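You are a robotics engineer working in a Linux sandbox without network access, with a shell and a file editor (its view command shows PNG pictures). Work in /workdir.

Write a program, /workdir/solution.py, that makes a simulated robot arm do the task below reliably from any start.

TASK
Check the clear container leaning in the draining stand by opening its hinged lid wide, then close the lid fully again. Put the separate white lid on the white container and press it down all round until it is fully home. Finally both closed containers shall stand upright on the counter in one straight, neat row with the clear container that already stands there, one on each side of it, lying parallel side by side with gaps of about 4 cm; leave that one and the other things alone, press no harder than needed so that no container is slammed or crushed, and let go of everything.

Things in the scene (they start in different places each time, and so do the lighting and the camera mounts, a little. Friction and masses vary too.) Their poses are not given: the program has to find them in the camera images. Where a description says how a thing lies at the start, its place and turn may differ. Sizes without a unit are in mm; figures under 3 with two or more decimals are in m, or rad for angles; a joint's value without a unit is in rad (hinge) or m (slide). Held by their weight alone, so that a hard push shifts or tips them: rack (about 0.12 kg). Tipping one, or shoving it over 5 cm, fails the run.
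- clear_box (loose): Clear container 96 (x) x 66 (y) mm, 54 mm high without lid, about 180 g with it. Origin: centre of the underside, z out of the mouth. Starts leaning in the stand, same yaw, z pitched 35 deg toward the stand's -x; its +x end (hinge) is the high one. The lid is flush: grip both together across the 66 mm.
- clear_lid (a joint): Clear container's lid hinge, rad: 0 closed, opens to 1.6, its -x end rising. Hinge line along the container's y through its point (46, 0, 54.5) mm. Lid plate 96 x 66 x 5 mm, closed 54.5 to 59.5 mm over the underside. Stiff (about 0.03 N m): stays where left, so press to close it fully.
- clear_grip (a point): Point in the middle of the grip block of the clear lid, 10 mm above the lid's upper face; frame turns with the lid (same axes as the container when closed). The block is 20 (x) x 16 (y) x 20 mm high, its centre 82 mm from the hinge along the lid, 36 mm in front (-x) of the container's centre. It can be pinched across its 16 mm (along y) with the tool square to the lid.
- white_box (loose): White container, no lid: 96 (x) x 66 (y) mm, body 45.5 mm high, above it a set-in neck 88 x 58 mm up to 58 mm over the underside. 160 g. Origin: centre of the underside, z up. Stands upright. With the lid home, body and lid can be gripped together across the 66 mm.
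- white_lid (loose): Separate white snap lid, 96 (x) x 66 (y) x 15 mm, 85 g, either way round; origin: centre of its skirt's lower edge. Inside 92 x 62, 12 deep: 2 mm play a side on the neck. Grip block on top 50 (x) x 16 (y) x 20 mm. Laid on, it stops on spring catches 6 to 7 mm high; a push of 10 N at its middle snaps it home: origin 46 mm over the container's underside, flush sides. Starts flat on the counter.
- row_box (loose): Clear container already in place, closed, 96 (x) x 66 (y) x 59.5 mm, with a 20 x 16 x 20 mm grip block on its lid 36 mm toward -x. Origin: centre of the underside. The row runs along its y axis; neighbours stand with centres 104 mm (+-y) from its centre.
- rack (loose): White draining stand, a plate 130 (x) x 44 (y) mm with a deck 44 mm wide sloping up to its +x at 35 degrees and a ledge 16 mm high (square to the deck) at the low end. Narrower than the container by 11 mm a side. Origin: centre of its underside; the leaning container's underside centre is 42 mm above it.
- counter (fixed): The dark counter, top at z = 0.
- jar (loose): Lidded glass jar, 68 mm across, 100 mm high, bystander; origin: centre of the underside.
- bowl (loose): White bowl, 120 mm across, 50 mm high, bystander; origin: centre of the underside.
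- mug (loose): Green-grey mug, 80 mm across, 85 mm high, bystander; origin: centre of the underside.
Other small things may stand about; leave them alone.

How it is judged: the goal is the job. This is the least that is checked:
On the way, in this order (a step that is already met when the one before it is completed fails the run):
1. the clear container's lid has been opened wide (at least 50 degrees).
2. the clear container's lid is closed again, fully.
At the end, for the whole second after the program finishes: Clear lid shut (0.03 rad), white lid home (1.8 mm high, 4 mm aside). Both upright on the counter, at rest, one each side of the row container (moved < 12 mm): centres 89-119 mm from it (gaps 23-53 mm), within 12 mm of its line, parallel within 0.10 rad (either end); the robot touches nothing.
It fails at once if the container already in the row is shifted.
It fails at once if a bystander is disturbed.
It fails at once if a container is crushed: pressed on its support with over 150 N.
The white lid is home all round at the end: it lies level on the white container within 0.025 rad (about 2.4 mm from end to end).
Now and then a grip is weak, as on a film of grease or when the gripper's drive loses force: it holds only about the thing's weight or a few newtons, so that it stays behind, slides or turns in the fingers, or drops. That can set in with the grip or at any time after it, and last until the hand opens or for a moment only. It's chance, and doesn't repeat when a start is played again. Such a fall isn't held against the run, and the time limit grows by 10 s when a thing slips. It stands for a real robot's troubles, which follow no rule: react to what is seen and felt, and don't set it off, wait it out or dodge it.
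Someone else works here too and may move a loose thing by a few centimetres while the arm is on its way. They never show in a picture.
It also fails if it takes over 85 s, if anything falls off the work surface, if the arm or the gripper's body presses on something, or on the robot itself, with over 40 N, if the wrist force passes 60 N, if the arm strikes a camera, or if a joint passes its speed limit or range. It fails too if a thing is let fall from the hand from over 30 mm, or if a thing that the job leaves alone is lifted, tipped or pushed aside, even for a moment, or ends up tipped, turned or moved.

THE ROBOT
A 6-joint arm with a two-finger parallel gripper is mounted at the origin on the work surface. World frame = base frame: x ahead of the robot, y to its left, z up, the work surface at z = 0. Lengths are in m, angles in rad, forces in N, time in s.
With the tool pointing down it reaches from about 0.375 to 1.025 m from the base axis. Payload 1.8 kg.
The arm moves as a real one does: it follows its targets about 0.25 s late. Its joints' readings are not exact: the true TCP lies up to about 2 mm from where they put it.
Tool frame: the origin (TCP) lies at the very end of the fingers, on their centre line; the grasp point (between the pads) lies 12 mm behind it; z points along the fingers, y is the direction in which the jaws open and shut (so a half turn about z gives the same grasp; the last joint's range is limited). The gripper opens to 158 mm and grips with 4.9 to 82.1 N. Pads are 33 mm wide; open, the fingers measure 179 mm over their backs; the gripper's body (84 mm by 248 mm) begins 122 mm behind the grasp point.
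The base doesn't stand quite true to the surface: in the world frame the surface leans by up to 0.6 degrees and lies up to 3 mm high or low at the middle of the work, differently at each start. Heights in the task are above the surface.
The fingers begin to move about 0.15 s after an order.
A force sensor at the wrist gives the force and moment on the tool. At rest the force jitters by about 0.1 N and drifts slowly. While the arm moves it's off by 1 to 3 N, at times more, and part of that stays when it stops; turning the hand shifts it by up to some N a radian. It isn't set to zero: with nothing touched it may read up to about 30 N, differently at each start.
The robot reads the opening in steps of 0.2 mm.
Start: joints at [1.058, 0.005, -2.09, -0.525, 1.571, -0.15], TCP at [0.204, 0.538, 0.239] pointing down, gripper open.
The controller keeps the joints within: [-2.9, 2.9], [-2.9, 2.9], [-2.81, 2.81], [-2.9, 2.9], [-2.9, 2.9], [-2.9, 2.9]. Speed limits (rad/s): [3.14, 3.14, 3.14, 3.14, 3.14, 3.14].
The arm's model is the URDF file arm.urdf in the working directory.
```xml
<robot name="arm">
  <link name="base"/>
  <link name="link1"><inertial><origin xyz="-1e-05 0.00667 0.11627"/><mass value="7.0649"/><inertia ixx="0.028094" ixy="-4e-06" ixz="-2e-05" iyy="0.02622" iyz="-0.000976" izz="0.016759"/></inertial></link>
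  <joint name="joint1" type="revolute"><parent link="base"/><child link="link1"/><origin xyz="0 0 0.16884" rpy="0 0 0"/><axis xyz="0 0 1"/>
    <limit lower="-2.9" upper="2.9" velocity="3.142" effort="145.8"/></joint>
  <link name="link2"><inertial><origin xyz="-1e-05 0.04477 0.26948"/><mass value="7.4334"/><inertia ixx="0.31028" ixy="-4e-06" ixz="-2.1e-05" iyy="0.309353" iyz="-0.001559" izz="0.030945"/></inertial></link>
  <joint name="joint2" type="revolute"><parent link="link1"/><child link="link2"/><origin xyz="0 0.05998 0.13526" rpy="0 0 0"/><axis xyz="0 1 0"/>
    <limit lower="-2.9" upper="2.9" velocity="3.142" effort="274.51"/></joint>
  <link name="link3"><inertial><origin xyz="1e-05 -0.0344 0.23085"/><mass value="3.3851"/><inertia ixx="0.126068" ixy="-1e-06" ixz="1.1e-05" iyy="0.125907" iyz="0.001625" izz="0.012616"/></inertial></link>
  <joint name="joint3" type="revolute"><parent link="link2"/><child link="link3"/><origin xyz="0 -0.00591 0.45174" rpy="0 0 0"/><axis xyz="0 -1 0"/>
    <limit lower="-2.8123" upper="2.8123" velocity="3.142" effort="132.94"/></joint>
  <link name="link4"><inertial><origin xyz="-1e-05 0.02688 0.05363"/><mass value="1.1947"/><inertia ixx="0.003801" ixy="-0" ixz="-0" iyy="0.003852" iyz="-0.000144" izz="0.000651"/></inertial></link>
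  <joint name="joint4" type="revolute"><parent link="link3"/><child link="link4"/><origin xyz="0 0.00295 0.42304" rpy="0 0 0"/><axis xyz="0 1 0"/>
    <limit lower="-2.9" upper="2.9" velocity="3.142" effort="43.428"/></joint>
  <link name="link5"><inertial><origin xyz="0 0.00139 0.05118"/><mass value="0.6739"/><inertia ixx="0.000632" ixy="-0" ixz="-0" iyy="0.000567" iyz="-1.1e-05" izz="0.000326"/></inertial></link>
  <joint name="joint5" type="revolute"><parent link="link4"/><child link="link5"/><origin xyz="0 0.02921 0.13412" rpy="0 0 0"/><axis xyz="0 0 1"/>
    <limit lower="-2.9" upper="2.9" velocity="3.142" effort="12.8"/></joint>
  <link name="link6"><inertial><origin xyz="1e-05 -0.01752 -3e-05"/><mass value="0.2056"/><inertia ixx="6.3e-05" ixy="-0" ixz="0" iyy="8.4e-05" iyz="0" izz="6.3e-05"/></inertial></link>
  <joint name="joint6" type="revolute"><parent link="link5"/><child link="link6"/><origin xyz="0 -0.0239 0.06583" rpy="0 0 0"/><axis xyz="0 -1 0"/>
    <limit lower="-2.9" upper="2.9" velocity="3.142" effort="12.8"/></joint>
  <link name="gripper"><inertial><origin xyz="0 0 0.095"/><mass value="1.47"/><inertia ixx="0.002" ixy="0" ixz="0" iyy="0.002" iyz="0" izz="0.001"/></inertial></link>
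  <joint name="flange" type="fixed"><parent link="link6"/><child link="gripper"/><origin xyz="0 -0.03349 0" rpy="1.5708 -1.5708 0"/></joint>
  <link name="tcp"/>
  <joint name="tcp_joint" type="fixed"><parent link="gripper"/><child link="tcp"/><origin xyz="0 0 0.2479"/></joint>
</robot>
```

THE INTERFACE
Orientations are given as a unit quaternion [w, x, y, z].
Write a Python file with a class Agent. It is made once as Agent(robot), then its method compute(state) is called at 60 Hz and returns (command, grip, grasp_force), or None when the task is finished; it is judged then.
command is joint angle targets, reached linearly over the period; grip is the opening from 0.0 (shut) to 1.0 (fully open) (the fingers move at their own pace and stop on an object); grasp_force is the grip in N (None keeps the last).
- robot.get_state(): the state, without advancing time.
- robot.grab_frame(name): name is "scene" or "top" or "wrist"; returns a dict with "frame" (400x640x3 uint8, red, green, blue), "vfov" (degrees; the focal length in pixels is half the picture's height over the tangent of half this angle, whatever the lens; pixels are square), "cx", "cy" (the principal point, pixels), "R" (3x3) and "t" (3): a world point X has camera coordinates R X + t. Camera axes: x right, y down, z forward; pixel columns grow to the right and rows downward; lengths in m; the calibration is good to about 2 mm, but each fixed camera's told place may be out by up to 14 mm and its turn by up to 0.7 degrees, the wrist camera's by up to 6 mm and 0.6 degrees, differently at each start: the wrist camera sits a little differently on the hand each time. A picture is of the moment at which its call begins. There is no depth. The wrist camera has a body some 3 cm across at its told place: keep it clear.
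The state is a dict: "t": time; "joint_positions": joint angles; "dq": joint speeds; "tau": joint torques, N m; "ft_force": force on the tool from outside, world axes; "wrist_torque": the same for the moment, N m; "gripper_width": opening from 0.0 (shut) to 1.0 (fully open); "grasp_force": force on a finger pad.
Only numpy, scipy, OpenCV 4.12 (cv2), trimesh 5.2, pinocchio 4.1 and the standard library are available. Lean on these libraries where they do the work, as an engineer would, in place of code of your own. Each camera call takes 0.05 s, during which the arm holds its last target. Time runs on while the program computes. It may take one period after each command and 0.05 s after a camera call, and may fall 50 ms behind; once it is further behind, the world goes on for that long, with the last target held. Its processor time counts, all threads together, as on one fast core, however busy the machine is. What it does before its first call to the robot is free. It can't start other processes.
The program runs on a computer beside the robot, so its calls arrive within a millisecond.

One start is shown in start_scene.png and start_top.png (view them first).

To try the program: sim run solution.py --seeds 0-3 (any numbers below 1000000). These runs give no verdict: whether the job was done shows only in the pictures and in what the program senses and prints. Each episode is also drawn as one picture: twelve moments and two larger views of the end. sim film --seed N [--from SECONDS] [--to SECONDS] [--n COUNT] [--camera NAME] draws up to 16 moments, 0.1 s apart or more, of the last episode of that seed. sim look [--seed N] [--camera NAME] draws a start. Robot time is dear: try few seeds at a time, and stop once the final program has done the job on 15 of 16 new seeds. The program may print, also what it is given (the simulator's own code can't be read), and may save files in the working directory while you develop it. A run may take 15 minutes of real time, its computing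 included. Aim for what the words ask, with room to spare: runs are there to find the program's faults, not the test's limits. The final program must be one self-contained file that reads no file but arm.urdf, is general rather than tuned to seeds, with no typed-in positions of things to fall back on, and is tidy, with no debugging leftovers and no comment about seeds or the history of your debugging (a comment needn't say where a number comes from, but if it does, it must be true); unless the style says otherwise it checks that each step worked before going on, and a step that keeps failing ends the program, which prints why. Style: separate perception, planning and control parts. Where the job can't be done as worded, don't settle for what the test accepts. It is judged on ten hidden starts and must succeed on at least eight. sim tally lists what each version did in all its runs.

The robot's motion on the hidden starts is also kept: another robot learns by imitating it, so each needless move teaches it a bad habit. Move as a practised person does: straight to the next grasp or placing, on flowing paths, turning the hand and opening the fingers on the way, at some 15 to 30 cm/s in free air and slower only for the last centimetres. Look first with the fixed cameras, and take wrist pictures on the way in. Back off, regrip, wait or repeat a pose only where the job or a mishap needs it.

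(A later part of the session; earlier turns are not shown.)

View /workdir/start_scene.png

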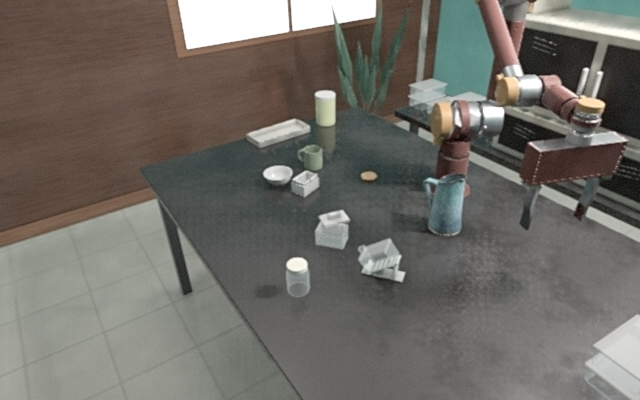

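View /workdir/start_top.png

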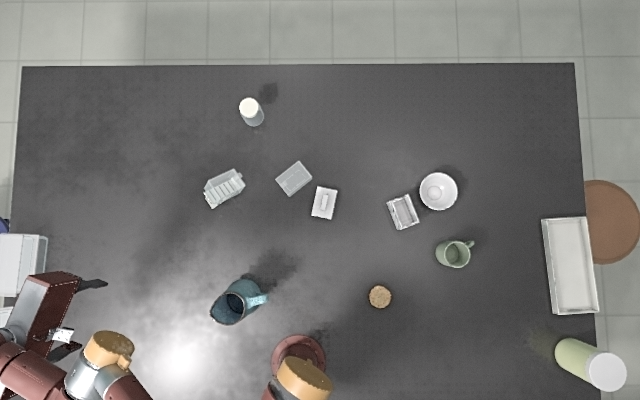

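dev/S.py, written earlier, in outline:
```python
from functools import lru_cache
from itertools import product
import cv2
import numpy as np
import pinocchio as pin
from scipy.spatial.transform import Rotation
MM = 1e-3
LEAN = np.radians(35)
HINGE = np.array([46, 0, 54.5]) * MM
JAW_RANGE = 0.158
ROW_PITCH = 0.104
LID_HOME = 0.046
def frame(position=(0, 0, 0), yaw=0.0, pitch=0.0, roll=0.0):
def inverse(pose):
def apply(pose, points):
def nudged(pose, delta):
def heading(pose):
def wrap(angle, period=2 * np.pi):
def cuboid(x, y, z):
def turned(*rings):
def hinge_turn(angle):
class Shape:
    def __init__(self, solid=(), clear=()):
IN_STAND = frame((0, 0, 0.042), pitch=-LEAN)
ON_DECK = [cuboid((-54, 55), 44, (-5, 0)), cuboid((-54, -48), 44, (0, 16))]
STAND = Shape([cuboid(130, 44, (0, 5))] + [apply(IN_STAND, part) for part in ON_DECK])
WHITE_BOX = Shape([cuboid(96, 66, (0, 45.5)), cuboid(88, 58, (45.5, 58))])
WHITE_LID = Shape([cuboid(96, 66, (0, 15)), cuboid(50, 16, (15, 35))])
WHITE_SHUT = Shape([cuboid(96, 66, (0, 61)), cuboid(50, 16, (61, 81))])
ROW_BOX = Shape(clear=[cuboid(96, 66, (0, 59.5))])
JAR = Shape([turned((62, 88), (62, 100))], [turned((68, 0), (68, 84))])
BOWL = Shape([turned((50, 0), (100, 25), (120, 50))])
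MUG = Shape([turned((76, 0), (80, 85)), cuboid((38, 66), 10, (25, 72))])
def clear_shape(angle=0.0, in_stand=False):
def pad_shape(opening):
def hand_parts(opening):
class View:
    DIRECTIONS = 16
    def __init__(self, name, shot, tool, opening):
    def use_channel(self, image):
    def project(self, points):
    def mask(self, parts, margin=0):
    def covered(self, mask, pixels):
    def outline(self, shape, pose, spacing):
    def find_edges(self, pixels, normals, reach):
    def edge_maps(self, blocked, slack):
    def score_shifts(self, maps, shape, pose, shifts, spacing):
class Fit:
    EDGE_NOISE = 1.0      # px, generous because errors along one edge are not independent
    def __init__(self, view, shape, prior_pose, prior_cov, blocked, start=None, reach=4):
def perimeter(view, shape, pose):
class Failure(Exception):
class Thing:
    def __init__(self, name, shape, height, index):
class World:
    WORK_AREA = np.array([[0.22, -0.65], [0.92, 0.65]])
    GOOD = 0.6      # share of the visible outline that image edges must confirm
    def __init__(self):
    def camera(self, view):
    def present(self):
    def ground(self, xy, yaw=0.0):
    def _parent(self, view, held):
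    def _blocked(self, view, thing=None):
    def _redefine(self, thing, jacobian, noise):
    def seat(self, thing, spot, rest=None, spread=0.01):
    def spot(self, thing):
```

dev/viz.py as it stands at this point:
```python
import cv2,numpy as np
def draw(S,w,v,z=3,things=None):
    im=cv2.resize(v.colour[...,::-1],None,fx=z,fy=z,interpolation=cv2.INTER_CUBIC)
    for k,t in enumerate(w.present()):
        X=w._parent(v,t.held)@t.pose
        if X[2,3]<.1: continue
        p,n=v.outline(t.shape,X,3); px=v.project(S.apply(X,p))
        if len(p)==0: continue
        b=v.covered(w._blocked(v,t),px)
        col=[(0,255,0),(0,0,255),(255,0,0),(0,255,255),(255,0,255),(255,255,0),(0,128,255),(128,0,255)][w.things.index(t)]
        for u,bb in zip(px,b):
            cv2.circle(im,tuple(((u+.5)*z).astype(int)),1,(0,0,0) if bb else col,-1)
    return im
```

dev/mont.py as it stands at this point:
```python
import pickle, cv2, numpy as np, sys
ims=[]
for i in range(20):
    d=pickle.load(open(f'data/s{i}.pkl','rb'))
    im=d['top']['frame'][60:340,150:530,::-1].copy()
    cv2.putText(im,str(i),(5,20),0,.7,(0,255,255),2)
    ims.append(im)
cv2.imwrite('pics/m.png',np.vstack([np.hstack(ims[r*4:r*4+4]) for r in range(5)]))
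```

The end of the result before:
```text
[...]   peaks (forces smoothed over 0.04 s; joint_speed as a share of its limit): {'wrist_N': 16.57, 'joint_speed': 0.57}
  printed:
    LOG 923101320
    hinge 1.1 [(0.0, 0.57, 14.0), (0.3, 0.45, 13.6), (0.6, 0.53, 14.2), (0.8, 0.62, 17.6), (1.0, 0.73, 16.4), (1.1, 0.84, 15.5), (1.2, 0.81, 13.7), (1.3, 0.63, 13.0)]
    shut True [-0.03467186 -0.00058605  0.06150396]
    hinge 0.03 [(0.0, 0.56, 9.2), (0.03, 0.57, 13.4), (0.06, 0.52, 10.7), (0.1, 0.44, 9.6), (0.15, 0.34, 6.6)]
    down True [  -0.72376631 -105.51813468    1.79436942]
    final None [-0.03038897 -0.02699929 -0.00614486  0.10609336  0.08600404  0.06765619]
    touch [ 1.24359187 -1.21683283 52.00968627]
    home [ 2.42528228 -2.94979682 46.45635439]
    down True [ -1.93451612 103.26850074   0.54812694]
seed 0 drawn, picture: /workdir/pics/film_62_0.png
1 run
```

View /workdir/pics/film_62_0.png

```bash
cd /workdir; cat > dev/rep.py <<'E'
import sys,pickle; sys.path.insert(0,'dev')
import S; from S import *; from viz import draw
np.set_printoptions(precision=1,suppress=True,linewidth=190)
L=pickle.load(open(f'data/run{sys.argv[1]}.pkl','rb')); mode=sys.argv[2]
def world(p):
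    w=World(); d=p['world']; w.mounts=d['mounts']; w.counter=d['counter']
    for t,(pose,held,so,cl) in zip(w.things,d['things']): t.pose,t.held,t.shape=pose,held,Shape(so,cl)
    return w
def view(p): return View(p['name'],p['shot'],p['tool'],p['st']['gripper_width']*.158)
if mode=='obs':
    a,b=map(float,sys.argv[3:5]) if len(sys.argv)>3 else (0,99)
    for o in L['obs']:
        p=L['pics'][o[0]]
        if a<=p['st']['t']<=b and (o[1] not in('jar','mug','bowl','stand') or len(sys.argv)>5): print(o[0],'%.1f'%p['st']['t'],p['name'],o[1],'HELD'*o[2],o[3],'sup %.2f seen %.2f sur %.0f'%o[4:7],o[7],o[8])
if mode=='ticks':
    a,b,k=float(sys.argv[3]),float(sys.argv[4]),int(sys.argv[5]); T=[t for t in L['ticks'] if a<=t[0]['t']<=b]; f0=T[0][0]['ft_force']
    for st,pl,tool,jaw,name in T[::k]:
        h=hand_coords(tool,pl[3]); print('%.2f'%st['t'],h[:3]*1e3,'%.2f %.2f'%tuple(h[3:5]),'err',(h-pl)[:3]*1e3,'F',st['ft_force']-f0,'w %.1f g %.1f'%(st['gripper_width']*158,st['grasp_force']),name)
if mode=='pics':
    ims=[]
    for i in map(int,sys.argv[3:]):
        p=L['pics'][i]; im=draw(S,world(p),view(p),2)
        if p['name']=='wrist': im=im[100:720,280:920]
        else: im=im[60:680,320:960]
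        im=im.copy(); cv2.putText(im,'%d t=%.1f'%(i,p['st']['t']),(5,25),0,.8,(0,255,255),2); ims.append(im)
    while len(ims)%3: ims.append(0*ims[0])
    cv2.imwrite('pics/m.png',np.vstack([np.hstack(ims[k:k+3]) for k in range(0,len(ims),3)]))
E
python3 dev/rep.py 0 obs; python3 dev/rep.py 0 ticks 0 25 7
```

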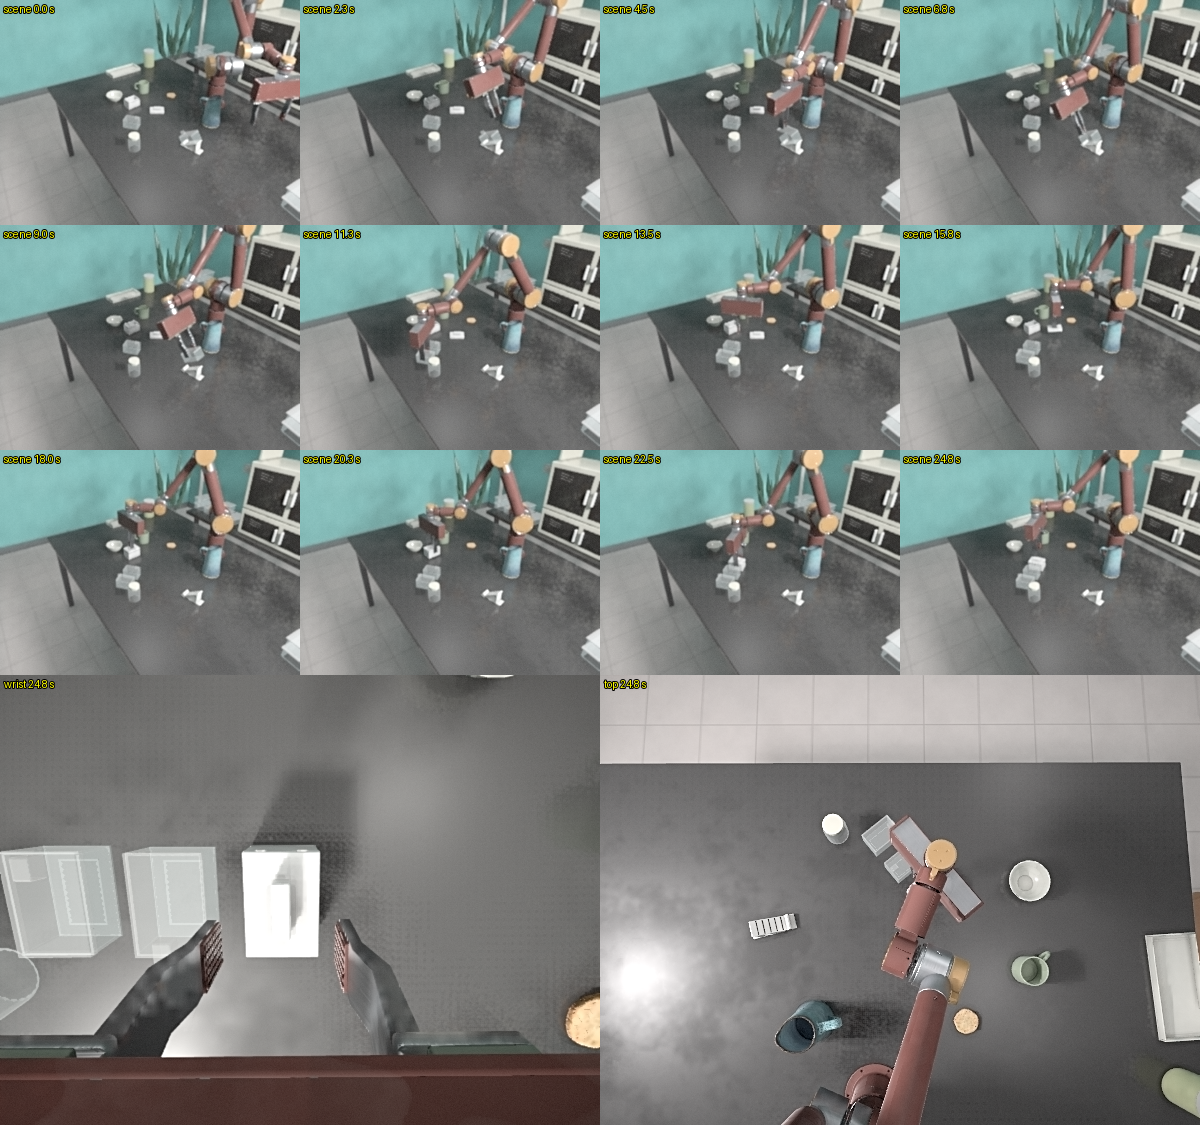

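```text
2 0.1 wrist clear container  True sup 0.81 seen 1.42 sur 4 [-7.2 -2.1  1.4] [ 3.4  1.6 12.7]
2 0.1 wrist white container  True sup 0.93 seen 1.04 sur 1 [ 0.3  2.  -0. ] [ 0.1 -0.3  0. ]
2 0.1 wrist white lid  True sup 0.97 seen 1.06 sur 0 [0.4 0.6 0. ] [-0.1 -0.1  0.7]
2 0.1 wrist row container  True sup 0.99 seen 1.00 sur 1 [ 1.2 -0.6  0. ] [0.6 0.1 0.8]
3 1.2 wrist clear container  True sup 0.81 seen 1.16 sur 0 [-0.2  0.9 -0.7] [-0.1 -0.9  1.6]
4 1.8 wrist clear container  True sup 0.71 seen 1.10 sur 1 [0.1 0.2 0.6] [ 1.3 -0.1  3.1]
5 2.1 wrist clear container  True sup 0.91 seen 0.65 sur 0 [ 0.  -0.1  0.2] [ 0.7 -0.2  1.3]
6 2.4 wrist clear container  True sup 0.87 seen 1.37 sur 2 [ 0.  -0.5  0.5] [ 0.1 -0.1  0.6]
7 2.8 wrist clear container  True sup 0.89 seen 1.66 sur 1 [ 0.  -0.1  0.2] [ 0.2 -1.  -0.1]
8 3.1 wrist clear container  True sup 0.87 seen 1.68 sur 2 [-0.   0.1  0.2] [ 1.2 -0.9 -0.1]
11 9.0 wrist clear container HELD True sup 0.93 seen 0.67 sur 6 [5.  0.  2.3] [ 0.6 -5.1 -1.7]
12 9.5 wrist clear container HELD True sup 0.89 seen 0.65 sur 0 [-0.   0.  -0.1] [ 0.2  1.  -0.7]
13 10.1 wrist clear container HELD True sup 0.92 seen 0.75 sur 1 [ 0.1  0.  -0.1] [ 0.1  2.2 -0.4]
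13 10.1 wrist white lid  True sup 0.92 seen 0.52 sur 4 [ 0.2 -3.6  0.7] [-0.8 -0.2  5.1]
14 10.4 wrist clear container HELD True sup 0.91 seen 0.68 sur 0 [ 0.1  0.  -0.1] [ 0.1  1.  -0.1]
14 10.4 wrist white lid  True sup 0.98 seen 0.49 sur 1 [-0.5 -0.4  0.2] [-0.5 -0.  -2.3]
14 10.4 wrist row container  True sup 0.90 seen 0.36 sur 0 [ 0.7 -0.1  0.2] [-0.2 -0.5  4.8]
15 10.7 wrist clear container HELD True sup 0.92 seen 0.75 sur 0 [ 0.1  0.  -0.1] [0.1 0.9 0. ]
15 10.7 wrist row container  True sup 0.98 seen 0.68 sur 1 [0.  0.1 0.5] [-0.9 -0.7 -2.6]
16 12.2 wrist clear container  True sup 0.97 seen 1.03 sur 2 [ 0.4 -0.3  0.6] [-0.5 -0.6 -1.3]
16 12.2 wrist row container  True sup 0.97 seen 0.75 sur 1 [-0.   0.   0.2] [-0.3 -0.3 -0.3]
17 12.8 wrist clear container  True sup 0.98 seen 0.84 sur 1 [0.  0.1 0.3] [-0.1 -0.4 -0. ]
17 12.8 wrist white lid  True sup 0.77 seen 0.61 sur 1 [-0.3 -0.   0.1] [-0.  -0.   0.5]
17 12.8 wrist row container  True sup 0.99 seen 0.79 sur 0 [0.1 0.1 0.1] [ 0.1  0.2 -0.5]
18 13.4 wrist clear container  True sup 0.96 seen 1.02 sur 2 [0.1 0.  0.2] [-1.2  0.5 -0.2]
18 13.4 wrist row container  True sup 1.00 seen 0.93 sur 2 [0.3 0.1 0.1] [ 0.3 -0.4 -0.4]
19 13.9 wrist white container  True sup 0.89 seen 1.05 sur 2 [ 1.  -0.7  0.5] [-0.5 -0.   4.7]
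19 13.9 wrist white lid  True sup 0.93 seen 0.63 sur 1 [0.6 0.3 0.1] [ 0.2 -0.5  1.2]
19 13.9 wrist row container  True sup 0.99 seen 0.63 sur 1 [0.1 0.1 0.1] [-0.3 -0.4  0.1]
20 14.2 wrist white container  True sup 0.95 seen 0.99 sur 2 [ 0.1 -0.5 -0.1] [ 1.9 -0.7  1.6]
20 14.2 wrist white lid  True sup 0.85 seen 0.81 sur 2 [-0.1  0.3 -0. ] [ 0.2 -0.5 -1.4]
20 14.2 wrist row container  True sup 0.99 seen 0.43 sur 2 [0.1 0.1 0.2] [-0.3 -0.3  0. ]
21 14.6 wrist white container  True sup 0.97 seen 0.51 sur 1 [-0.1 -0.   0.2] [0.2 0.  0.1]
21 14.6 wrist white lid  True sup 0.90 seen 0.64 sur 1 [-0.   0.  -0.1] [-0.3 -0.7  0.4]
21 14.6 wrist row container  True sup 0.99 seen 0.39 sur 3 [0.1 0.1 0.2] [ 0.1  0.  -0.1]
22 15.8 wrist white lid HELD True sup 0.80 seen 0.65 sur 1 [-0.6  0.  -0.3] [0.  1.  0.7]
22 15.8 wrist white container  True sup 0.99 seen 0.54 sur 1 [-0.  -0.   0.1] [ 0.2 -0.   0.1]
22 15.8 wrist row container  True sup 0.94 seen 0.36 sur 2 [0.1 0.  0.1] [ 0.2 -0.  -0. ]
23 16.1 wrist white lid HELD True sup 0.87 seen 0.65 sur 0 [-0.  -0.  -0.1] [-0.1 -0.3  0.2]
23 16.1 wrist white container  True sup 0.96 seen 1.41 sur 3 [-0.  -0.1  0. ] [ 2.1 -0.5 -0. ]
23 16.1 wrist row container  True sup 0.97 seen 0.62 sur 1 [0.1 0.1 0. ] [ 0.  -0.5  0.4]
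24 16.4 wrist white lid HELD True sup 0.75 seen 0.34 sur 0 [ 0.1 -0.  -0.1] [-0.  -0.1  0.1]
24 16.4 wrist white container  True sup 0.76 seen 0.64 sur 0 [-3.6 -1.3 -0.3] [-4.3  1.   0.1]
24 16.4 wrist row container  True sup 0.85 seen 0.55 sur 1 [0. 0. 0.] [ 0.1  0.1 -0.1]
25 16.8 wrist white lid HELD True sup 0.71 seen 0.23 sur 0 [ 0. -0. -0.] [-0.   0.1  0.1]
25 16.8 wrist row container  True sup 0.74 seen 0.40 sur 1 [0.  0.  0.1] [ 0.2  0.1 -0.3]
26 20.5 wrist white container HELD True sup 0.98 seen 0.71 sur 10 [ 5.6  0.  -0.4] [ 0.7 11.4  2.4]
26 20.5 wrist row container  True sup 0.82 seen 0.39 sur 1 [0.  0.  0.1] [ 0.2 -0.  -0.1]
27 20.9 wrist white container HELD True sup 0.98 seen 0.70 sur 1 [0. 0. 0.] [0.3 3.6 1.5]
27 20.9 wrist row container  True sup 0.75 seen 0.69 sur 0 [0. 0. 0.] [ 0.2 -0.  -0. ]
28 21.2 wrist white container HELD True sup 0.98 seen 0.70 sur 1 [ 0.   0.  -0.1] [0.2 1.1 0.7]
28 21.2 wrist clear container  True sup 0.95 seen 0.36 sur 1 [-0.  -0.1  0.1] [-0.3 -0.1 -0.2]
28 21.2 wrist row container  True sup 0.94 seen 0.64 sur 1 [-0. -0. -0.] [-0.  -0.6  0.1]
29 22.9 wrist row container  True sup 0.96 seen 0.78 sur 1 [-0. -0. -0.] [ 0.1 -0.2 -0.1]
29 22.9 wrist clear container  True sup 0.96 seen 0.90 sur 1 [-0.1 -0.   0.1] [-0.1  0.1  0.1]
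29 22.9 wrist white container  True sup 0.97 seen 1.00 sur 1 [-0.3  0.5  0.2] [ 0.  -0.4 -0.5]
0.00 [202.7 535.4 234.2] 1.21 0.01 err [0. 0. 0.] F [0. 0. 0.] w 157.9 g 0.0 
0.75 [202.8 535.5 234.3] 1.21 0.01 err [-2.1  2.4  0.1] F [ 0.1 -0.3 -0.1] w 157.9 g 0.0 check_clear_lid/travel
0.87 [203.3 535.5 234.4] 1.21 0.01 err [-9.2 10.3  0.2] F [-1.3  1.4 -0.3] w 151.4 g 0.0 check_clear_lid/travel
0.98 [210.3 528.7 234.1] 1.23 -0.00 err [-14.6  16.6  -0.1] F [-0.6  0.8 -0.5] w 120.7 g 0.0 check_clear_lid/travel
1.10 [221.2 516.5 233.6] 1.25 -0.03 err [-20.1  21.6  -0.6] F [-0.5  0.7 -0.5] w 86.0 g 0.0 check_clear_lid/travel
1.22 [236.8 500.6 233.9] 1.29 -0.06 err [-24.3  26.5  -0.3] F [ 0.2  0.9 -0.7] w 51.8 g 0.0 check_clear_lid/travel/look
1.38 [265.7 470.8 234. ] 1.34 -0.12 err [-27.9  30.9  -0.2] F [ 1.3  0.5 -0.3] w 42.3 g 0.0 check_clear_lid/travel
1.50 [287.9 447.9 234.2] 1.39 -0.17 err [-30.4  33.8   0.1] F [0.1 1.1 0.1] w 42.1 g 0.0 check_clear_lid/travel
1.62 [312.3 422.3 233.9] 1.44 -0.22 err [-31.7  35.    0. ] F [-0.7  0.8  0.7] w 42.1 g 0.0 check_clear_lid/travel
1.73 [337.7 395.7 233.6] 1.50 -0.27 err [-31.9  35.1  -0.2] F [0.2 0.7 0.1] w 42.1 g 0.0 check_clear_lid/travel
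1.90 [376.6 358.6 235.8] 1.58 -0.36 err [-28.4  35.    2.8] F [0.5 1.  1.7] w 42.1 g 0.0 check_clear_lid/travel
2.02 [397.5 331.8 233. ] 1.63 -0.41 err [-30.3  32.2   5.1] F [-2.3  1.1  0.1] w 42.1 g 0.0 check_clear_lid/travel
2.18 [431.7 297.2 227.3] 1.70 -0.47 err [-24.6  27.2  14.3] F [-1.2 -0.2  0.9] w 42.1 g 0.0 check_clear_lid/travel
2.30 [451.9 275.4 217.1] 1.74 -0.52 err [-20.2  21.9  18.4] F [-0.8 -0.3  1.1] w 42.1 g 0.0 check_clear_lid/travel
2.42 [468.9 257.6 203.8] 1.78 -0.55 err [-14.8  16.4  21.9] F [ 0.2 -1.2  0.7] w 42.1 g 0.0 check_clear_lid/travel/look
2.58 [485.9 239.3 179.8] 1.82 -0.59 err [-5.8  6.5 23.7] F [ 0.9 -1.1  0.6] w 42.1 g 0.0 check_clear_lid/travel
2.70 [489.3 232.9 160.6] 1.82 -0.61 err [-2.5  0.6 22.9] F [-1.7 -0.5 -2.1] w 42.1 g 0.0 check_clear_lid/travel
2.87 [495.2 231.5 137.4] 1.83 -0.61 err [ 3.3 -0.8 24.5] F [-0.5 -0.7  1. ] w 42.1 g 0.0 check_clear_lid/travel
2.98 [494.2 231.4 119.1] 1.83 -0.61 err [ 2.3 -0.9 21.1] F [-1.  -0.2  0.3] w 42.1 g 0.0 check_clear_lid/travel
3.10 [494.6 231.3 103.8] 1.83 -0.61 err [ 2.8 -0.9 21.6] F [-0.2  0.3  0.4] w 42.1 g 0.0 check_clear_lid/travel
3.27 [494.5 231.5  86.3] 1.83 -0.61 err [ 2.6 -0.8  9.9] F [-0.5 -0.4  0.4] w 42.1 g 0.0 check_clear_lid/take/grip/wait
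3.38 [493.5 231.9  78.9] 1.83 -0.61 err [ 1.7 -0.4  3.6] F [-0.7 -0.5 -0.3] w 42.1 g 0.0 check_clear_lid/take/grip/wait
3.50 [492.5 232.   76.2] 1.83 -0.62 err [ 0.7 -0.2  0.9] F [-1.3  0.2  0.3] w 19.0 g 0.0 check_clear_lid/take/grip
3.62 [492.7 232.   76.1] 1.83 -0.62 err [ 0.9 -0.2  0.8] F [-1.5 -0.2  0.9] w 16.0 g 10.0 check_clear_lid/swing/finish
3.73 [492.7 232.   76.1] 1.83 -0.62 err [ 0.6  0.8 -1.2] F [-1.3 -0.4  1.2] w 16.0 g 10.0 check_clear_lid/swing/finish
3.85 [493.  230.5  75.8] 1.82 -0.60 err [ 0.3  1.6 -6.1] F [-0.6  0.1  3.1] w 16.0 g 10.2 check_clear_lid/swing/finish
3.97 [493.4 227.4  79. ] 1.82 -0.55 err [  0.1   1.4 -10.1] F [-1.  -0.3  2.9] w 16.0 g 13.3 check_clear_lid/swing/finish
4.08 [494.2 224.5  85. ] 1.82 -0.46 err [  0.1   1.  -13.2] F [-0.  -1.3  3.5] w 16.0 g 14.0 check_clear_lid/swing/finish
4.20 [493.5 221.8  92.4] 1.82 -0.35 err [ -0.9  -0.  -16.4] F [ 1.7 -1.   4.8] w 16.0 g 15.7 check_clear_lid/swing/finish
4.32 [491.8 219.5 100.4] 1.82 -0.22 err [ -2.7  -2.  -20. ] F [-1.7 -0.7  3.2] w 16.0 g 15.7 check_clear_lid/swing/finish
4.43 [492.7 218.2 111.4] 1.82 -0.09 err [ -1.4  -4.6 -20.6] F [-1.5 -1.5  4. ] w 16.0 g 16.0 check_clear_lid/swing/finish
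4.55 [492.7 218.8 122.7] 1.82 0.05 err [ -0.7  -6.7 -20.1] F [-0.4 -0.8  3.4] w 16.0 g 16.0 check_clear_lid/swing/finish
4.67 [492.2 220.9 133.6] 1.82 0.19 err [ -0.2  -8.3 -18.5] F [-0.4 -1.6  2.4] w 16.0 g 15.3 check_clear_lid/swing/finish
4.78 [489.8 224.9 144.2] 1.82 0.31 err [ -1.5  -8.1 -15.4] F [-1.7 -0.1 -1.2] w 16.0 g 12.7 check_clear_lid/swing/finish
4.90 [488.9 228.7 152.6] 1.82 0.42 err [ -1.6  -7.7 -12.2] F [-0.6 -0.5 -1. ] w 16.0 g 12.7 check_clear_lid/swing/finish
5.02 [488.  232.8 158.7] 1.82 0.50 err [-1.9 -5.7 -9. ] F [-0.7 -0.2 -1.6] w 16.0 g 12.7 check_clear_lid/swing/finish
5.13 [487.3 235.7 162.3] 1.82 0.55 err [-2.5 -3.  -5.8] F [-1.4  0.1 -2.3] w 16.0 g 12.6 check_clear_lid/wait
5.30 [488.3 236.7 165.3] 1.82 0.57 err [-1.8 -1.1 -1.3] F [-0.3 -0.3 -2.8] w 16.0 g 12.3 check_clear_lid/swing/finish
5.42 [488.4 238.1 164.9] 1.83 0.57 err [-2.4  3.1  2.3] F [-1.5 -0.  -3.1] w 16.0 g 11.0 check_clear_lid/swing/finish
5.53 [489.3 238.4 161.2] 1.83 0.51 err [-2.6  7.2  4.9] F [-0.8  0.  -1.6] w 16.0 g 11.0 check_clear_lid/swing/finish
5.65 [490.1 235.  155.2] 1.83 0.43 err [-2.8  7.6  7.3] F [-1.3  0.3 -1.1] w 16.0 g 11.0 check_clear_lid/swing/finish
5.77 [491.  230.6 146.9] 1.83 0.33 err [-2.8  6.5  9.2] F [-0.5 -0.3 -1.1] w 16.0 g 11.0 check_clear_lid/swing/finish
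5.88 [491.8 226.6 136.8] 1.83 0.20 err [-2.5  4.6 10.3] F [-0.5 -1.  -0.2] w 16.0 g 11.0 check_clear_lid/swing/finish
6.00 [492.5 223.7 126.1] 1.83 0.07 err [-2.1  2.3 11.1] F [ 0.2  0.5 -1.5] w 16.0 g 11.0 check_clear_lid/swing/finish
6.12 [494.1 222.7 117.1] 1.83 -0.07 err [-0.2  0.2 13.1] F [-0.5 -0.1 -0.3] w 16.0 g 11.1 check_clear_lid/swing/finish
6.23 [494.1 223.4 106. ] 1.83 -0.20 err [ 0.3 -1.1 11.8] F [-1.7 -0.5  0.5] w 16.0 g 11.6 check_clear_lid/swing/finish
6.35 [493.9 225.1  96.1] 1.83 -0.33 err [ 0.8 -2.   9.9] F [-1.3 -0.2  1.3] w 16.0 g 11.7 check_clear_lid/swing/finish
6.47 [495.2 226.5  88.4] 1.84 -0.43 err [ 2.7 -3.   7.8] F [-1.6 -0.8 -0. ] w 16.0 g 11.3 check_clear_lid/swing/finish
6.58 [495.4 228.5  82.7] 1.84 -0.51 err [ 3.2 -2.4  4.9] F [-0.9 -0.4 -0.1] w 16.0 g 11.5 check_clear_lid/swing/finish
6.70 [494.5 230.2  79.1] 1.84 -0.56 err [ 2.5 -1.2  2. ] F [0.2 0.2 0.4] w 16.0 g 11.6 check_clear_lid/press
6.82 [494.3 230.8  78.1] 1.84 -0.57 err [ 2.5 -1.2  2. ] F [-1.1 -0.3 -0.7] w 16.0 g 11.1 check_clear_lid/press
6.93 [493.2 231.8  77. ] 1.83 -0.58 err [ 1.5 -0.9  1.9] F [-0.5 -0.1 -0.1] w 16.0 g 11.1 check_clear_lid/press
7.05 [491.5 233.2  75.7] 1.83 -0.59 err [-0.  -0.2  1.5] F [-0.9 -1.2  2.8] w 16.0 g 11.4 check_clear_lid/press
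7.17 [492.2 234.   75.6] 1.83 -0.59 err [0.7 0.6 1.5] F [-1.3 -0.8  5.7] w 16.0 g 11.8 check_clear_lid/open
7.28 [492.4 234.2  75.6] 1.83 -0.59 err [0.9 1.  1.2] F [-1.4 -1.1  6.8] w 16.0 g 12.0 check_clear_lid/open
7.40 [490.7 233.1  73.7] 1.83 -0.59 err [-1.1  0.7 -1.9] F [-1.2 -1.   0.3] w 39.1 g 0.3 check_clear_lid/open
7.52 [491.2 232.6  74. ] 1.83 -0.59 err [-0.7  0.9 -2.6] F [-0.2 -0.3  0.5] w 73.1 g 0.0 check_clear_lid/open
7.68 [490.7 231.8  74.1] 1.83 -0.59 err [-0.5 -2.7 -2.2] F [-0.6 -0.   0.3] w 87.6 g 0.0 put_in_row/approach/finish
7.80 [490.9 231.9  74.7] 1.83 -0.59 err [  2.6 -13.6  -0.5] F [ 0.2 -0.1  0.5] w 87.8 g 0.0 put_in_row/approach/finish
7.92 [491.1 239.7  76.9] 1.82 -0.59 err [  6.5 -20.    3.3] F [-0.7  0.6  1.5] w 88.1 g 0.0 put_in_row/approach/finish
8.03 [488.5 253.7  76.1] 1.83 -0.60 err [  7.1 -18.4   3.8] F [-0.3 -0.8  0.3] w 88.1 g 0.0 put_in_row/take/grip/wait
8.15 [482.9 267.8  73.1] 1.83 -0.61 err [ 2.9 -9.7  1.4] F [-1.5  0.   0.2] w 88.1 g 0.0 put_in_row/take/grip/wait
8.27 [480.2 275.6  71.8] 1.83 -0.62 err [ 0.3 -1.9  0.1] F [-1.3  0.8  0.3] w 73.7 g 0.0 put_in_row/take/grip
8.38 [480.3 276.7  71.7] 1.83 -0.62 err [ 0.3 -0.7 -0. ] F [-0.9 -0.7  0.7] w 65.9 g 30.0 put_in_row/travel
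8.50 [480.2 277.   71.7] 1.83 -0.62 err [ 0.2 -0.5 -6.8] F [-0.5 -0.7  0.3] w 65.9 g 30.0 put_in_row/travel
8.62 [478.2 276.4  73.1] 1.83 -0.62 err [ -1.7  -1.1 -22.1] F [-0.7 -1.8 -3.5] w 65.9 g 30.0 put_in_row/travel
8.73 [475.1 276.9  85.9] 1.82 -0.62 err [ -4.8  -0.6 -30.6] F [-0.6  0.2 -2. ] w 65.9 g 30.0 put_in_row/travel
8.85 [476.3 277.1 106.4] 1.82 -0.62 err [ -3.7  -0.4 -30.8] F [-1.3  0.4 -1.6] w 65.9 g 30.0 put_in_row/travel
8.97 [477.3 277.1 127.6] 1.83 -0.62 err [ -6.    3.4 -27.3] F [-1.  -1.3 -0. ] w 65.9 g 30.0 put_in_row/travel
9.13 [479.  276.9 149.5] 1.83 -0.62 err [-13.2  13.3  -6.3] F [-1.7  0.1  0.9] w 65.9 g 30.0 put_in_row/travel
9.25 [484.6 269.7 152. ] 1.85 -0.60 err [-21.3  21.8  -4.1] F [-1.6  0.7 -2.3] w 65.9 g 30.0 put_in_row/travel
9.37 [499.8 255.8 156.1] 1.87 -0.57 err [-23.7  27.9  -0.5] F [-0.6  1.  -0.3] w 65.9 g 30.0 put_in_row/travel
9.48 [516.6 236.8 156.4] 1.90 -0.53 err [-27.4  32.3  -0.6] F [-1.3  0.2 -1.1] w 65.9 g 30.0 put_in_row/travel
9.65 [546.2 204.1 156.8] 1.94 -0.47 err [-30.7  37.   -0.7] F [-0.1 -1.2 -1.1] w 65.9 g 30.0 put_in_row/travel
9.77 [568.8 179.2 157.2] 1.98 -0.42 err [-32.3  39.6  -0.5] F [-1.5  1.  -1. ] w 65.9 g 30.0 put_in_row/travel
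9.88 [593. 152. 157.] 2.01 -0.36 err [-32.5  40.    1.6] F [-1.4 -0.7 -1.4] w 65.9 g 30.0 put_in_row/travel
10.00 [617.5 125.  155.8] 2.05 -0.31 err [-32.   40.3   8.2] F [-0.3  0.8 -0.6] w 65.9 g 30.0 put_in_row/travel
10.17 [649.3  86.8 143.3] 2.11 -0.23 err [-32.3  38.5  14.1] F [-2.   1.  -1.7] w 65.9 g 30.0 put_in_row/travel
10.28 [672.1  61.2 130.9] 2.14 -0.18 err [-29.5  35.7  17.8] F [-1.8 -1.2 -1.1] w 65.9 g 30.0 put_in_row/travel
10.40 [692.6  38.4 115. ] 2.18 -0.13 err [-32.1  39.5  26.6] F [-1.1  0.  -0.9] w 65.9 g 30.0 put_in_row/travel
10.57 [716.8  10.2  89.5] 2.22 -0.07 err [-19.2  24.5  18. ] F [-0.7 -1.3 -1.7] w 65.9 g 30.0 put_in_row/travel
10.68 [729.   -3.9  72.3] 2.24 -0.05 err [-13.4  17.8  15.7] F [-0.  -0.9 -0.8] w 65.9 g 30.0 put_in_row/travel
10.85 [737.6 -14.8  50.2] 2.26 -0.02 err [-5.9  8.1  8.2] F [-1.2 -0.9 -2.6] w 65.9 g 30.0 put_in_row/travel
10.97 [740.  -18.2  40.7] 2.26 -0.02 err [-3.6  4.8  2.8] F [-1.  -0.4 -3.1] w 65.9 g 30.0 put_in_row/finish
11.08 [742.6 -20.1  38. ] 2.26 -0.01 err [-1.   2.8  1.3] F [-1.2 -0.7 -2.5] w 65.9 g 30.0 put_in_row/press
11.20 [743.6 -21.5  37.4] 2.26 -0.00 err [0.  1.5 2. ] F [-1.5 -0.2 -2.1] w 65.9 g 30.0 put_in_row/press
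11.32 [744.4 -22.3  36.9] 2.26 -0.00 err [0.8 0.7 2.5] F [-2.7 -0.6 -0.2] w 65.9 g 30.0 put_in_row/press
11.43 [745.3 -22.7  36.9] 2.26 -0.00 err [1.7 0.3 2.5] F [-2.7  0.2  4.4] w 65.9 g 30.0 put_in_row/let_go/open
11.55 [745.5 -22.8  36.9] 2.26 -0.00 err [2.  0.2 2.5] F [-2.8  0.5  6. ] w 65.9 g 30.0 put_in_row/let_go/open
11.67 [743.9 -23.2  34.6] 2.26 -0.00 err [ 0.3 -0.3 -0. ] F [-1.9 -0.7 -1. ] w 76.5 g 0.0 close_white/travel
11.78 [744.7 -23.3  35.2] 2.26 -0.00 err [ 1.1 -0.3 -8. ] F [-0.7 -0.5  0.3] w 77.9 g 0.0 close_white/travel
11.90 [741.9 -23.1  35.8] 2.26 -0.01 err [ -1.7  -0.2 -24.9] F [-0.9 -0.8 -2.9] w 77.9 g 0.0 close_white/travel
12.02 [741.3 -22.6  51.6] 2.26 -0.01 err [ -2.3   0.3 -29.6] F [-1.7 -1.  -2. ] w 77.9 g 0.0 close_white/travel
12.13 [744.5 -23.5  75.4] 2.26 -0.00 err [  1.1  -0.4 -23.2] F [-0.8 -0.8  0.1] w 77.9 g 0.0 close_white/travel
12.30 [744.3 -23.3 100.3] 2.25 -0.00 err [ 6.6  1.8 -6.5] F [-0.9  0.   0.5] w 74.7 g 0.0 close_white/travel
12.42 [743.  -24.8 109.7] 2.21 0.00 err [13.8  3.4  2.8] F [-0.3  0.6  0.9] w 48.3 g 0.0 close_white/travel
12.53 [733.4 -27.6 109.1] 2.15 -0.00 err [15.9  4.8  2.2] F [-0.7  1.2  0.1] w 42.5 g 0.0 close_white/travel
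12.65 [720.5 -31.2 107. ] 2.05 -0.01 err [17.6  6.4  0.1] F [-0.5  0.2 -0.4] w 42.1 g 0.0 close_white/travel
12.77 [707.7 -36.6 108. ] 1.93 -0.00 err [21.7  7.2  1.1] F [-0.6  0.2 -0. ] w 42.1 g 0.0 close_white/travel
12.93 [683.3 -45.5 108.1] 1.72 -0.00 err [25.   8.3  1.2] F [-1.3 -0.5 -0.3] w 42.1 g 0.0 close_white/travel
13.05 [664.8 -52.3 108.5] 1.56 -0.00 err [27.7  9.3  1.6] F [-0.1 -0.1  0.1] w 42.1 g 0.0 close_white/travel
13.17 [644.1 -60.2 108.8] 1.38 -0.00 err [29.2  9.4  1.8] F [-0.9 -0.1  0.4] w 42.1 g 0.0 close_white/travel
13.28 [622.3 -68.4 109.1] 1.19 -0.00 err [30.2  9.6  2.1] F [-0.1 -0.  -1. ] w 42.1 g 0.0 close_white/travel
13.45 [590.  -80.5 109.5] 0.91 0.00 err [30.7  9.5  2.5] F [0.4 0.8 1. ] w 42.1 g 0.0 close_white/travel
13.57 [567.2 -88.9 109.7] 0.71 0.00 err [30.5  9.3  2.7] F [ 0.6  0.4 -0.5] w 42.1 g 0.0 close_white/travel
13.68 [544.8 -97.4 110. ] 0.51 0.00 err [29.7  8.7  3. ] F [ 1.3 -0.4 -0.1] w 42.1 g 0.0 close_white/travel
13.80 [ 522.9 -105.5  110.2] 0.32 0.00 err [28.2  8.1  3.2] F [ 0.3 -1.8  0.6] w 42.1 g 0.0 close_white/travel
13.97 [ 493.7 -116.5  110.4] 0.07 0.00 err [25.2  6.7  3.4] F [ 0.1 -0.8  0.9] w 42.1 g 0.0 close_white/travel
14.08 [ 475.3 -123.3  110.5] -0.09 0.00 err [22.3  5.7  5.9] F [ 1.  -0.2  0.9] w 42.1 g 0.0 close_white/travel
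14.20 [ 460.  -129.8  109.6] -0.23 -0.00 err [20.   3.9 13.3] F [ 0.7 -0.9  0.5] w 42.1 g 0.0 close_white/travel
14.37 [ 441.4 -137.5   99.3] -0.40 -0.00 err [14.5  1.  21.8] F [-1.  -2.1 -0. ] w 42.1 g 0.0 close_white/travel
14.48 [ 433.9 -141.8   88.3] -0.48 -0.01 err [12.  -1.6 26.1] F [ 0.1 -2.   0.9] w 42.1 g 0.0 close_white/travel
14.65 [ 427.  -144.3   65.8] -0.54 -0.01 err [ 6.2 -3.8 25.1] F [ 0.5 -1.7  0.1] w 42.1 g 0.0 close_white/travel
14.77 [ 426.  -144.6   50.6] -0.56 -0.01 err [ 5.1 -4.1 22. ] F [ 1.2 -0.7  0.4] w 42.1 g 0.0 close_white/travel
14.88 [ 426.1 -144.8   37.7] -0.56 -0.01 err [ 5.2 -4.3 16.7] F [ 1.  -1.9 -1.1] w 42.1 g 0.0 close_white/take/grip/wait
15.00 [ 425.8 -144.8   28.5] -0.56 -0.01 err [ 4.9 -4.2  9.3] F [ 0.6 -1.7 -1. ] w 42.1 g 0.0 close_white/take/grip/wait
15.12 [ 424.2 -143.6   23.6] -0.56 -0.00 err [ 3.4 -3.   4.4] F [ 0.3 -1.5 -0.4] w 19.0 g 0.0 close_white/take/grip
15.23 [ 424.8 -143.5   23.4] -0.56 -0.01 err [ 4. -3.  4.] F [-1.4 -0.9 11.1] w 15.7 g 40.0 close_white/travel
15.35 [ 425.  -143.6   23.4] -0.56 -0.01 err [ 4.1 -3.  -4.4] F [-1.2 -1.  11.5] w 15.7 g 40.0 close_white/travel
15.47 [ 420.6 -141.5   25. ] -0.56 0.00 err [ -0.9  -0.  -20.5] F [-1.  -1.3 -3.7] w 15.7 g 40.0 close_white/travel
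15.58 [ 418.8 -140.4   38.5] -0.56 0.01 err [ -8.8   9.8 -28.8] F [-0.1 -1.8 -1.5] w 15.7 g 40.0 close_white/travel
15.70 [ 423.3 -146.5   58.1] -0.53 0.01 err [-15.7  19.9 -30.2] F [-0.1 -0.8 -0.9] w 15.7 g 40.0 close_white/travel
15.87 [ 440.7 -169.1   87.4] -0.44 0.00 err [-20.7  29.3 -19. ] F [ 0.8  0.3 -0.9] w 15.7 g 40.0 close_white/travel
15.98 [ 456.5 -190.8  102.7] -0.36 -0.00 err [-22.7  32.9  -4.6] F [-0.3 -0.4  0.1] w 15.7 g 40.0 close_white/travel
16.10 [ 474.5 -216.   108.2] -0.26 -0.01 err [-30.   43.3   1. ] F [ 1.1 -1.9 -0.4] w 15.7 g 40.0 close_white/travel
16.27 [ 498.5 -251.5  107.5] -0.12 -0.01 err [-21.2  29.5   0.4] F [ 1.3 -2.4 -1.1] w 15.7 g 40.0 close_white/travel
16.38 [ 514.  -273.4  107. ] -0.03 -0.01 err [-17.2  23.9   2.5] F [ 0.6 -2.  -1.5] w 15.7 g 40.0 close_white/travel
16.55 [ 530.8 -297.6  103.2] 0.06 -0.01 err [-5.6  9.9  8.6] F [ 1.5 -1.3 -0.5] w 15.7 g 40.0 close_white/travel
16.67 [ 532.7 -304.    94.8] 0.08 -0.00 err [-1.8  4.   6.9] F [ 1.2 -1.6 -0.7] w 15.7 g 40.0 close_white/finish
16.78 [ 533.9 -306.1   88.9] 0.09 -0.01 err [-0.6  1.8  3.6] F [ 1.  -1.  -1.8] w 15.7 g 40.0 close_white/look
16.95 [ 535.2 -307.5   86.1] 0.09 -0.01 err [0.7 0.5 3.1] F [ 0.8 -1.  -1.7] w 15.7 g 40.0 close_white/press
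17.07 [ 535.8 -308.    85. ] 0.10 -0.01 err [ 1.3 -0.   3.6] F [ 1.2 -1.2 -0.5] w 15.7 g 40.0 close_white/press
17.18 [ 534.9 -307.6   82.2] 0.10 -0.01 err [0.5 0.4 2.5] F [ 0.6 -0.6 -1.3] w 15.7 g 40.0 close_white/press
17.30 [ 534.9 -307.7   80.4] 0.10 -0.01 err [0.4 0.3 2.4] F [ 0.7 -0.9 -1.1] w 15.7 g 40.0 close_white/press
17.42 [ 534.7 -307.8   78.5] 0.10 -0.01 err [0.3 0.2 2.3] F [ 0.8 -1.  -1.5] w 15.7 g 40.0 close_white/press
17.53 [ 534.5 -308.1   76.6] 0.10 -0.01 err [ 0.  -0.2  2.2] F [ 0.7 -1.3 -1.9] w 15.7 g 40.0 close_white/press
17.65 [ 535.  -308.2   75.4] 0.10 -0.01 err [ 0.6 -0.3  2.7] F [ 1.1 -1.  -0.7] w 15.7 g 40.0 close_white/press
17.77 [ 535.6 -308.8   74.5] 0.10 -0.01 err [ 1.1 -0.8  2.7] F [-0.6  0.7  4.8] w 15.7 g 40.0 close_white/press
17.88 [ 535.5 -309.5   73.7] 0.10 -0.01 err [ 1.1 -1.6  2.5] F [ 0.7 -0.8  3.4] w 15.7 g 40.0 close_white/press
18.00 [ 535.  -309.    72.2] 0.10 -0.01 err [ 0.6 -1.   2.3] F [ 1.5 -1.   1.7] w 15.7 g 40.0 close_white/press
18.12 [ 533.8 -307.8   69.6] 0.10 -0.01 err [-0.6  0.1  1.1] F [ 1.5 -0.6  0.1] w 15.7 g 40.0 close_white/press
18.23 [ 534.2 -308.2   68.9] 0.10 -0.01 err [-0.2 -0.2  1.7] F [-0.2 -0.4  3. ] w 15.7 g 40.0 close_white/press
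18.35 [ 535.2 -309.1   68.8] 0.10 -0.01 err [ 0.8 -1.1  2.7] F [-0.6 -0.2  7.2] w 15.7 g 40.0 close_white/press
18.47 [ 536.  -309.8   68.8] 0.10 -0.01 err [ 1.6 -1.8  3.4] F [-1.4  0.5 11.6] w 15.7 g 40.0 close_white/press
18.58 [ 536.6 -310.2   68.8] 0.10 -0.01 err [ 2.2 -2.3  3.8] F [-1.8  1.  14.3] w 15.7 g 40.1 close_white/press
18.70 [ 537.  -310.5   68.8] 0.10 -0.01 err [ 2.5 -2.6  4. ] F [-2.   1.2 15.2] w 15.7 g 40.1 close_white/press
18.82 [ 537.1 -310.7   68.7] 0.10 -0.01 err [ 2.7 -2.7  4. ] F [-2.6  1.7 16.2] w 15.7 g 40.1 close_white/open
18.93 [ 534.9 -308.9   65.5] 0.10 -0.01 err [ 0.5 -0.9 -0.2] F [ 1.4 -0.2 -1.8] w 25.9 g 0.0 close_white/open
19.05 [ 534.4 -308.3   65. ] 0.10 -0.01 err [ 0.  -0.4 -2.3] F [ 1.8 -1.1  0.4] w 58.0 g 0.0 close_white/open
19.17 [ 533.  -307.6   63.7] 0.10 -0.00 err [-1.4  0.4 -4. ] F [ 0.4 -0.5 -1. ] w 84.4 g 0.0 close_white/open
19.28 [ 532.8 -307.4   64.3] 0.10 -0.00 err [-1.1  0.6 -0.4] F [ 0.4 -0.8 -0.3] w 87.6 g 0.0 put_in_row/approach/finish
19.40 [ 532.8 -307.2   64.3] 0.10 -0.00 err [0.2 0.9 8.4] F [ 0.4 -0.8 -0.8] w 88.1 g 0.0 put_in_row/approach/finish
19.52 [ 535.2 -309.    61.4] 0.10 -0.01 err [ 4.3 -0.8 16.5] F [ 2.  -1.2  1.8] w 88.1 g 0.0 put_in_row/approach/finish
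19.63 [ 532.7 -308.    49.3] 0.10 -0.00 err [ 3.2  0.3 13.2] F [ 0.6  0.2 -0.3] w 88.1 g 0.0 put_in_row/take/grip/wait
19.75 [ 529.6 -307.6   38. ] 0.10 0.00 err [0.6 0.8 4.9] F [ 0.3 -0.9 -0.9] w 88.1 g 0.0 put_in_row/take/grip/wait
19.87 [ 528.4 -308.1   33.2] 0.09 0.00 err [-0.6  0.2  0.1] F [ 0.7 -2.  -1.8] w 69.4 g 1.2 put_in_row/take/grip
19.98 [ 528.9 -308.3   33.2] 0.09 0.00 err [-0.1  0.1 -0.1] F [ 0.7 -0.7 -1.2] w 65.9 g 30.0 put_in_row/travel
20.10 [ 528.9 -308.4   33.2] 0.09 0.00 err [-0.1 -0.  -7.3] F [ 0.8 -0.7 -1.3] w 65.9 g 30.0 put_in_row/travel
20.22 [ 527.3 -307.3   34.8] 0.09 0.01 err [ -2.    0.1 -17.6] F [-0.3 -1.1 -4.9] w 65.9 g 30.0 put_in_row/travel
20.33 [ 526.8 -306.5   45.9] 0.09 0.01 err [ -5.4  -8.3 -13.7] F [ 1.3 -1.  -2.7] w 65.9 g 30.0 put_in_row/travel
20.45 [ 528.6 -304.2   56.7] 0.04 0.00 err [ -9.3 -23.4  -3.1] F [-0.8 -2.2 -2.2] w 65.9 g 30.0 put_in_row/travel
20.62 [ 538.7 -283.    60.9] -0.11 -0.00 err [ -9.8 -36.    1.2] F [ 1.2 -2.9 -3. ] w 65.9 g 30.0 put_in_row/travel
20.73 [ 545.2 -258.9   59.8] -0.25 0.00 err [-11.3 -38.8   0.1] F [-0.7 -1.9 -3.9] w 65.9 g 30.0 put_in_row/travel
20.85 [ 553.6 -232.4   59.9] -0.41 0.00 err [-13.1 -49.2   0.2] F [ 1.3 -1.3 -2.1] w 65.9 g 30.0 put_in_row/travel
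21.02 [ 565.4 -195.3   60.4] -0.63 0.01 err [ -6.9 -32.8   1.7] F [ 1.2 -0.  -3. ] w 65.9 g 30.0 put_in_row/travel
21.13 [ 571.6 -174.3   60.4] -0.75 0.01 err [ -4.3 -25.2   6.9] F [ 1.5 -0.7 -2.7] w 65.9 g 30.0 put_in_row/travel
21.30 [ 576.8 -154.4   56.1] -0.86 0.01 err [ 0.  -8.9 13.5] F [ 0.6 -0.2 -2.5] w 65.9 g 30.0 put_in_row/travel
21.42 [ 576.5 -150.4   47.7] -0.88 0.02 err [-0.3 -4.8 10.6] F [ 1.  -1.  -2.6] w 65.9 g 30.0 put_in_row/finish
21.53 [ 576.4 -149.1   40.2] -0.88 0.02 err [-0.5 -3.6  4.6] F [ 0.2 -1.7 -3.5] w 65.9 g 30.0 put_in_row/press
21.65 [ 576.1 -147.5   36.6] -0.88 0.02 err [-0.7 -2.   2.3] F [ 0.5 -1.5 -3.5] w 65.9 g 30.0 put_in_row/press
21.77 [ 577.2 -146.8   35.5] -0.88 0.02 err [ 0.4 -1.2  2.6] F [ 1.1 -1.3 -2.6] w 65.9 g 30.0 put_in_row/press
21.88 [ 577.6 -146.4   34.3] -0.88 0.02 err [ 0.8 -0.8  2.4] F [ 0.3 -2.  -0.5] w 65.9 g 30.0 put_in_row/press
22.00 [ 578.6 -146.5   34. ] -0.88 0.02 err [ 1.8 -1.   1.8] F [-1.2 -1.4  4.7] w 65.9 g 30.0 put_in_row/let_go/open
22.12 [ 578.8 -146.5   34. ] -0.88 0.02 err [ 2.  -1.   1.8] F [-0.4 -2.   3.7] w 65.9 g 30.0 put_in_row/let_go/open
22.23 [ 576.9 -145.3   32.2] -0.88 0.02 err [ 0.1  0.2 -0.1] F [-0.2 -1.4 -0.6] w 76.5 g 0.0 finish
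22.35 [ 577.  -145.4   32.2] -0.88 0.02 err [ 0.2  0.1 -7.4] F [ 0.6 -1.5 -0.1] w 77.9 g 0.0 finish
22.47 [ 573.8 -144.5   33.2] -0.88 0.03 err [ -3.    1.  -22.2] F [-0.5 -2.  -2.5] w 77.9 g 0.0 finish
22.58 [ 572.5 -143.5   46.4] -0.88 0.03 err [ -4.3   2.  -29.6] F [-0.5 -1.7 -0.6] w 77.9 g 0.0 finish
22.70 [ 573.2 -143.8   66.2] -0.88 0.03 err [ -3.6   1.7 -31.4] F [ 0.8 -1.5 -0.4] w 77.9 g 0.0 finish
22.82 [ 573.9 -144.2   87.8] -0.88 0.03 err [ -2.9   1.3 -28.6] F [ 0.8 -1.4 -0.3] w 77.9 g 0.0 finish
22.98 [ 574.6 -144.5  114.8] -0.88 0.02 err [ -2.2   1.1 -16.3] F [-0.4 -1.9  0.3] w 77.9 g 0.0 settle/finish
23.10 [ 575.1 -144.5  126.1] -0.88 0.02 err [-1.7  1.  -5.4] F [ 0.2 -1.5  1. ] w 77.9 g 0.0 settle
23.22 [ 575.3 -144.7  128.9] -0.88 0.02 err [-1.5  0.8 -2.7] F [ 0.3 -1.5 -0.2] w 77.9 g 0.0 settle
23.33 [ 575.2 -144.7  129.1] -0.88 0.02 err [-1.6  0.9 -2.4] F [ 0.4 -1.5 -0.5] w 77.9 g 0.0 settle
```

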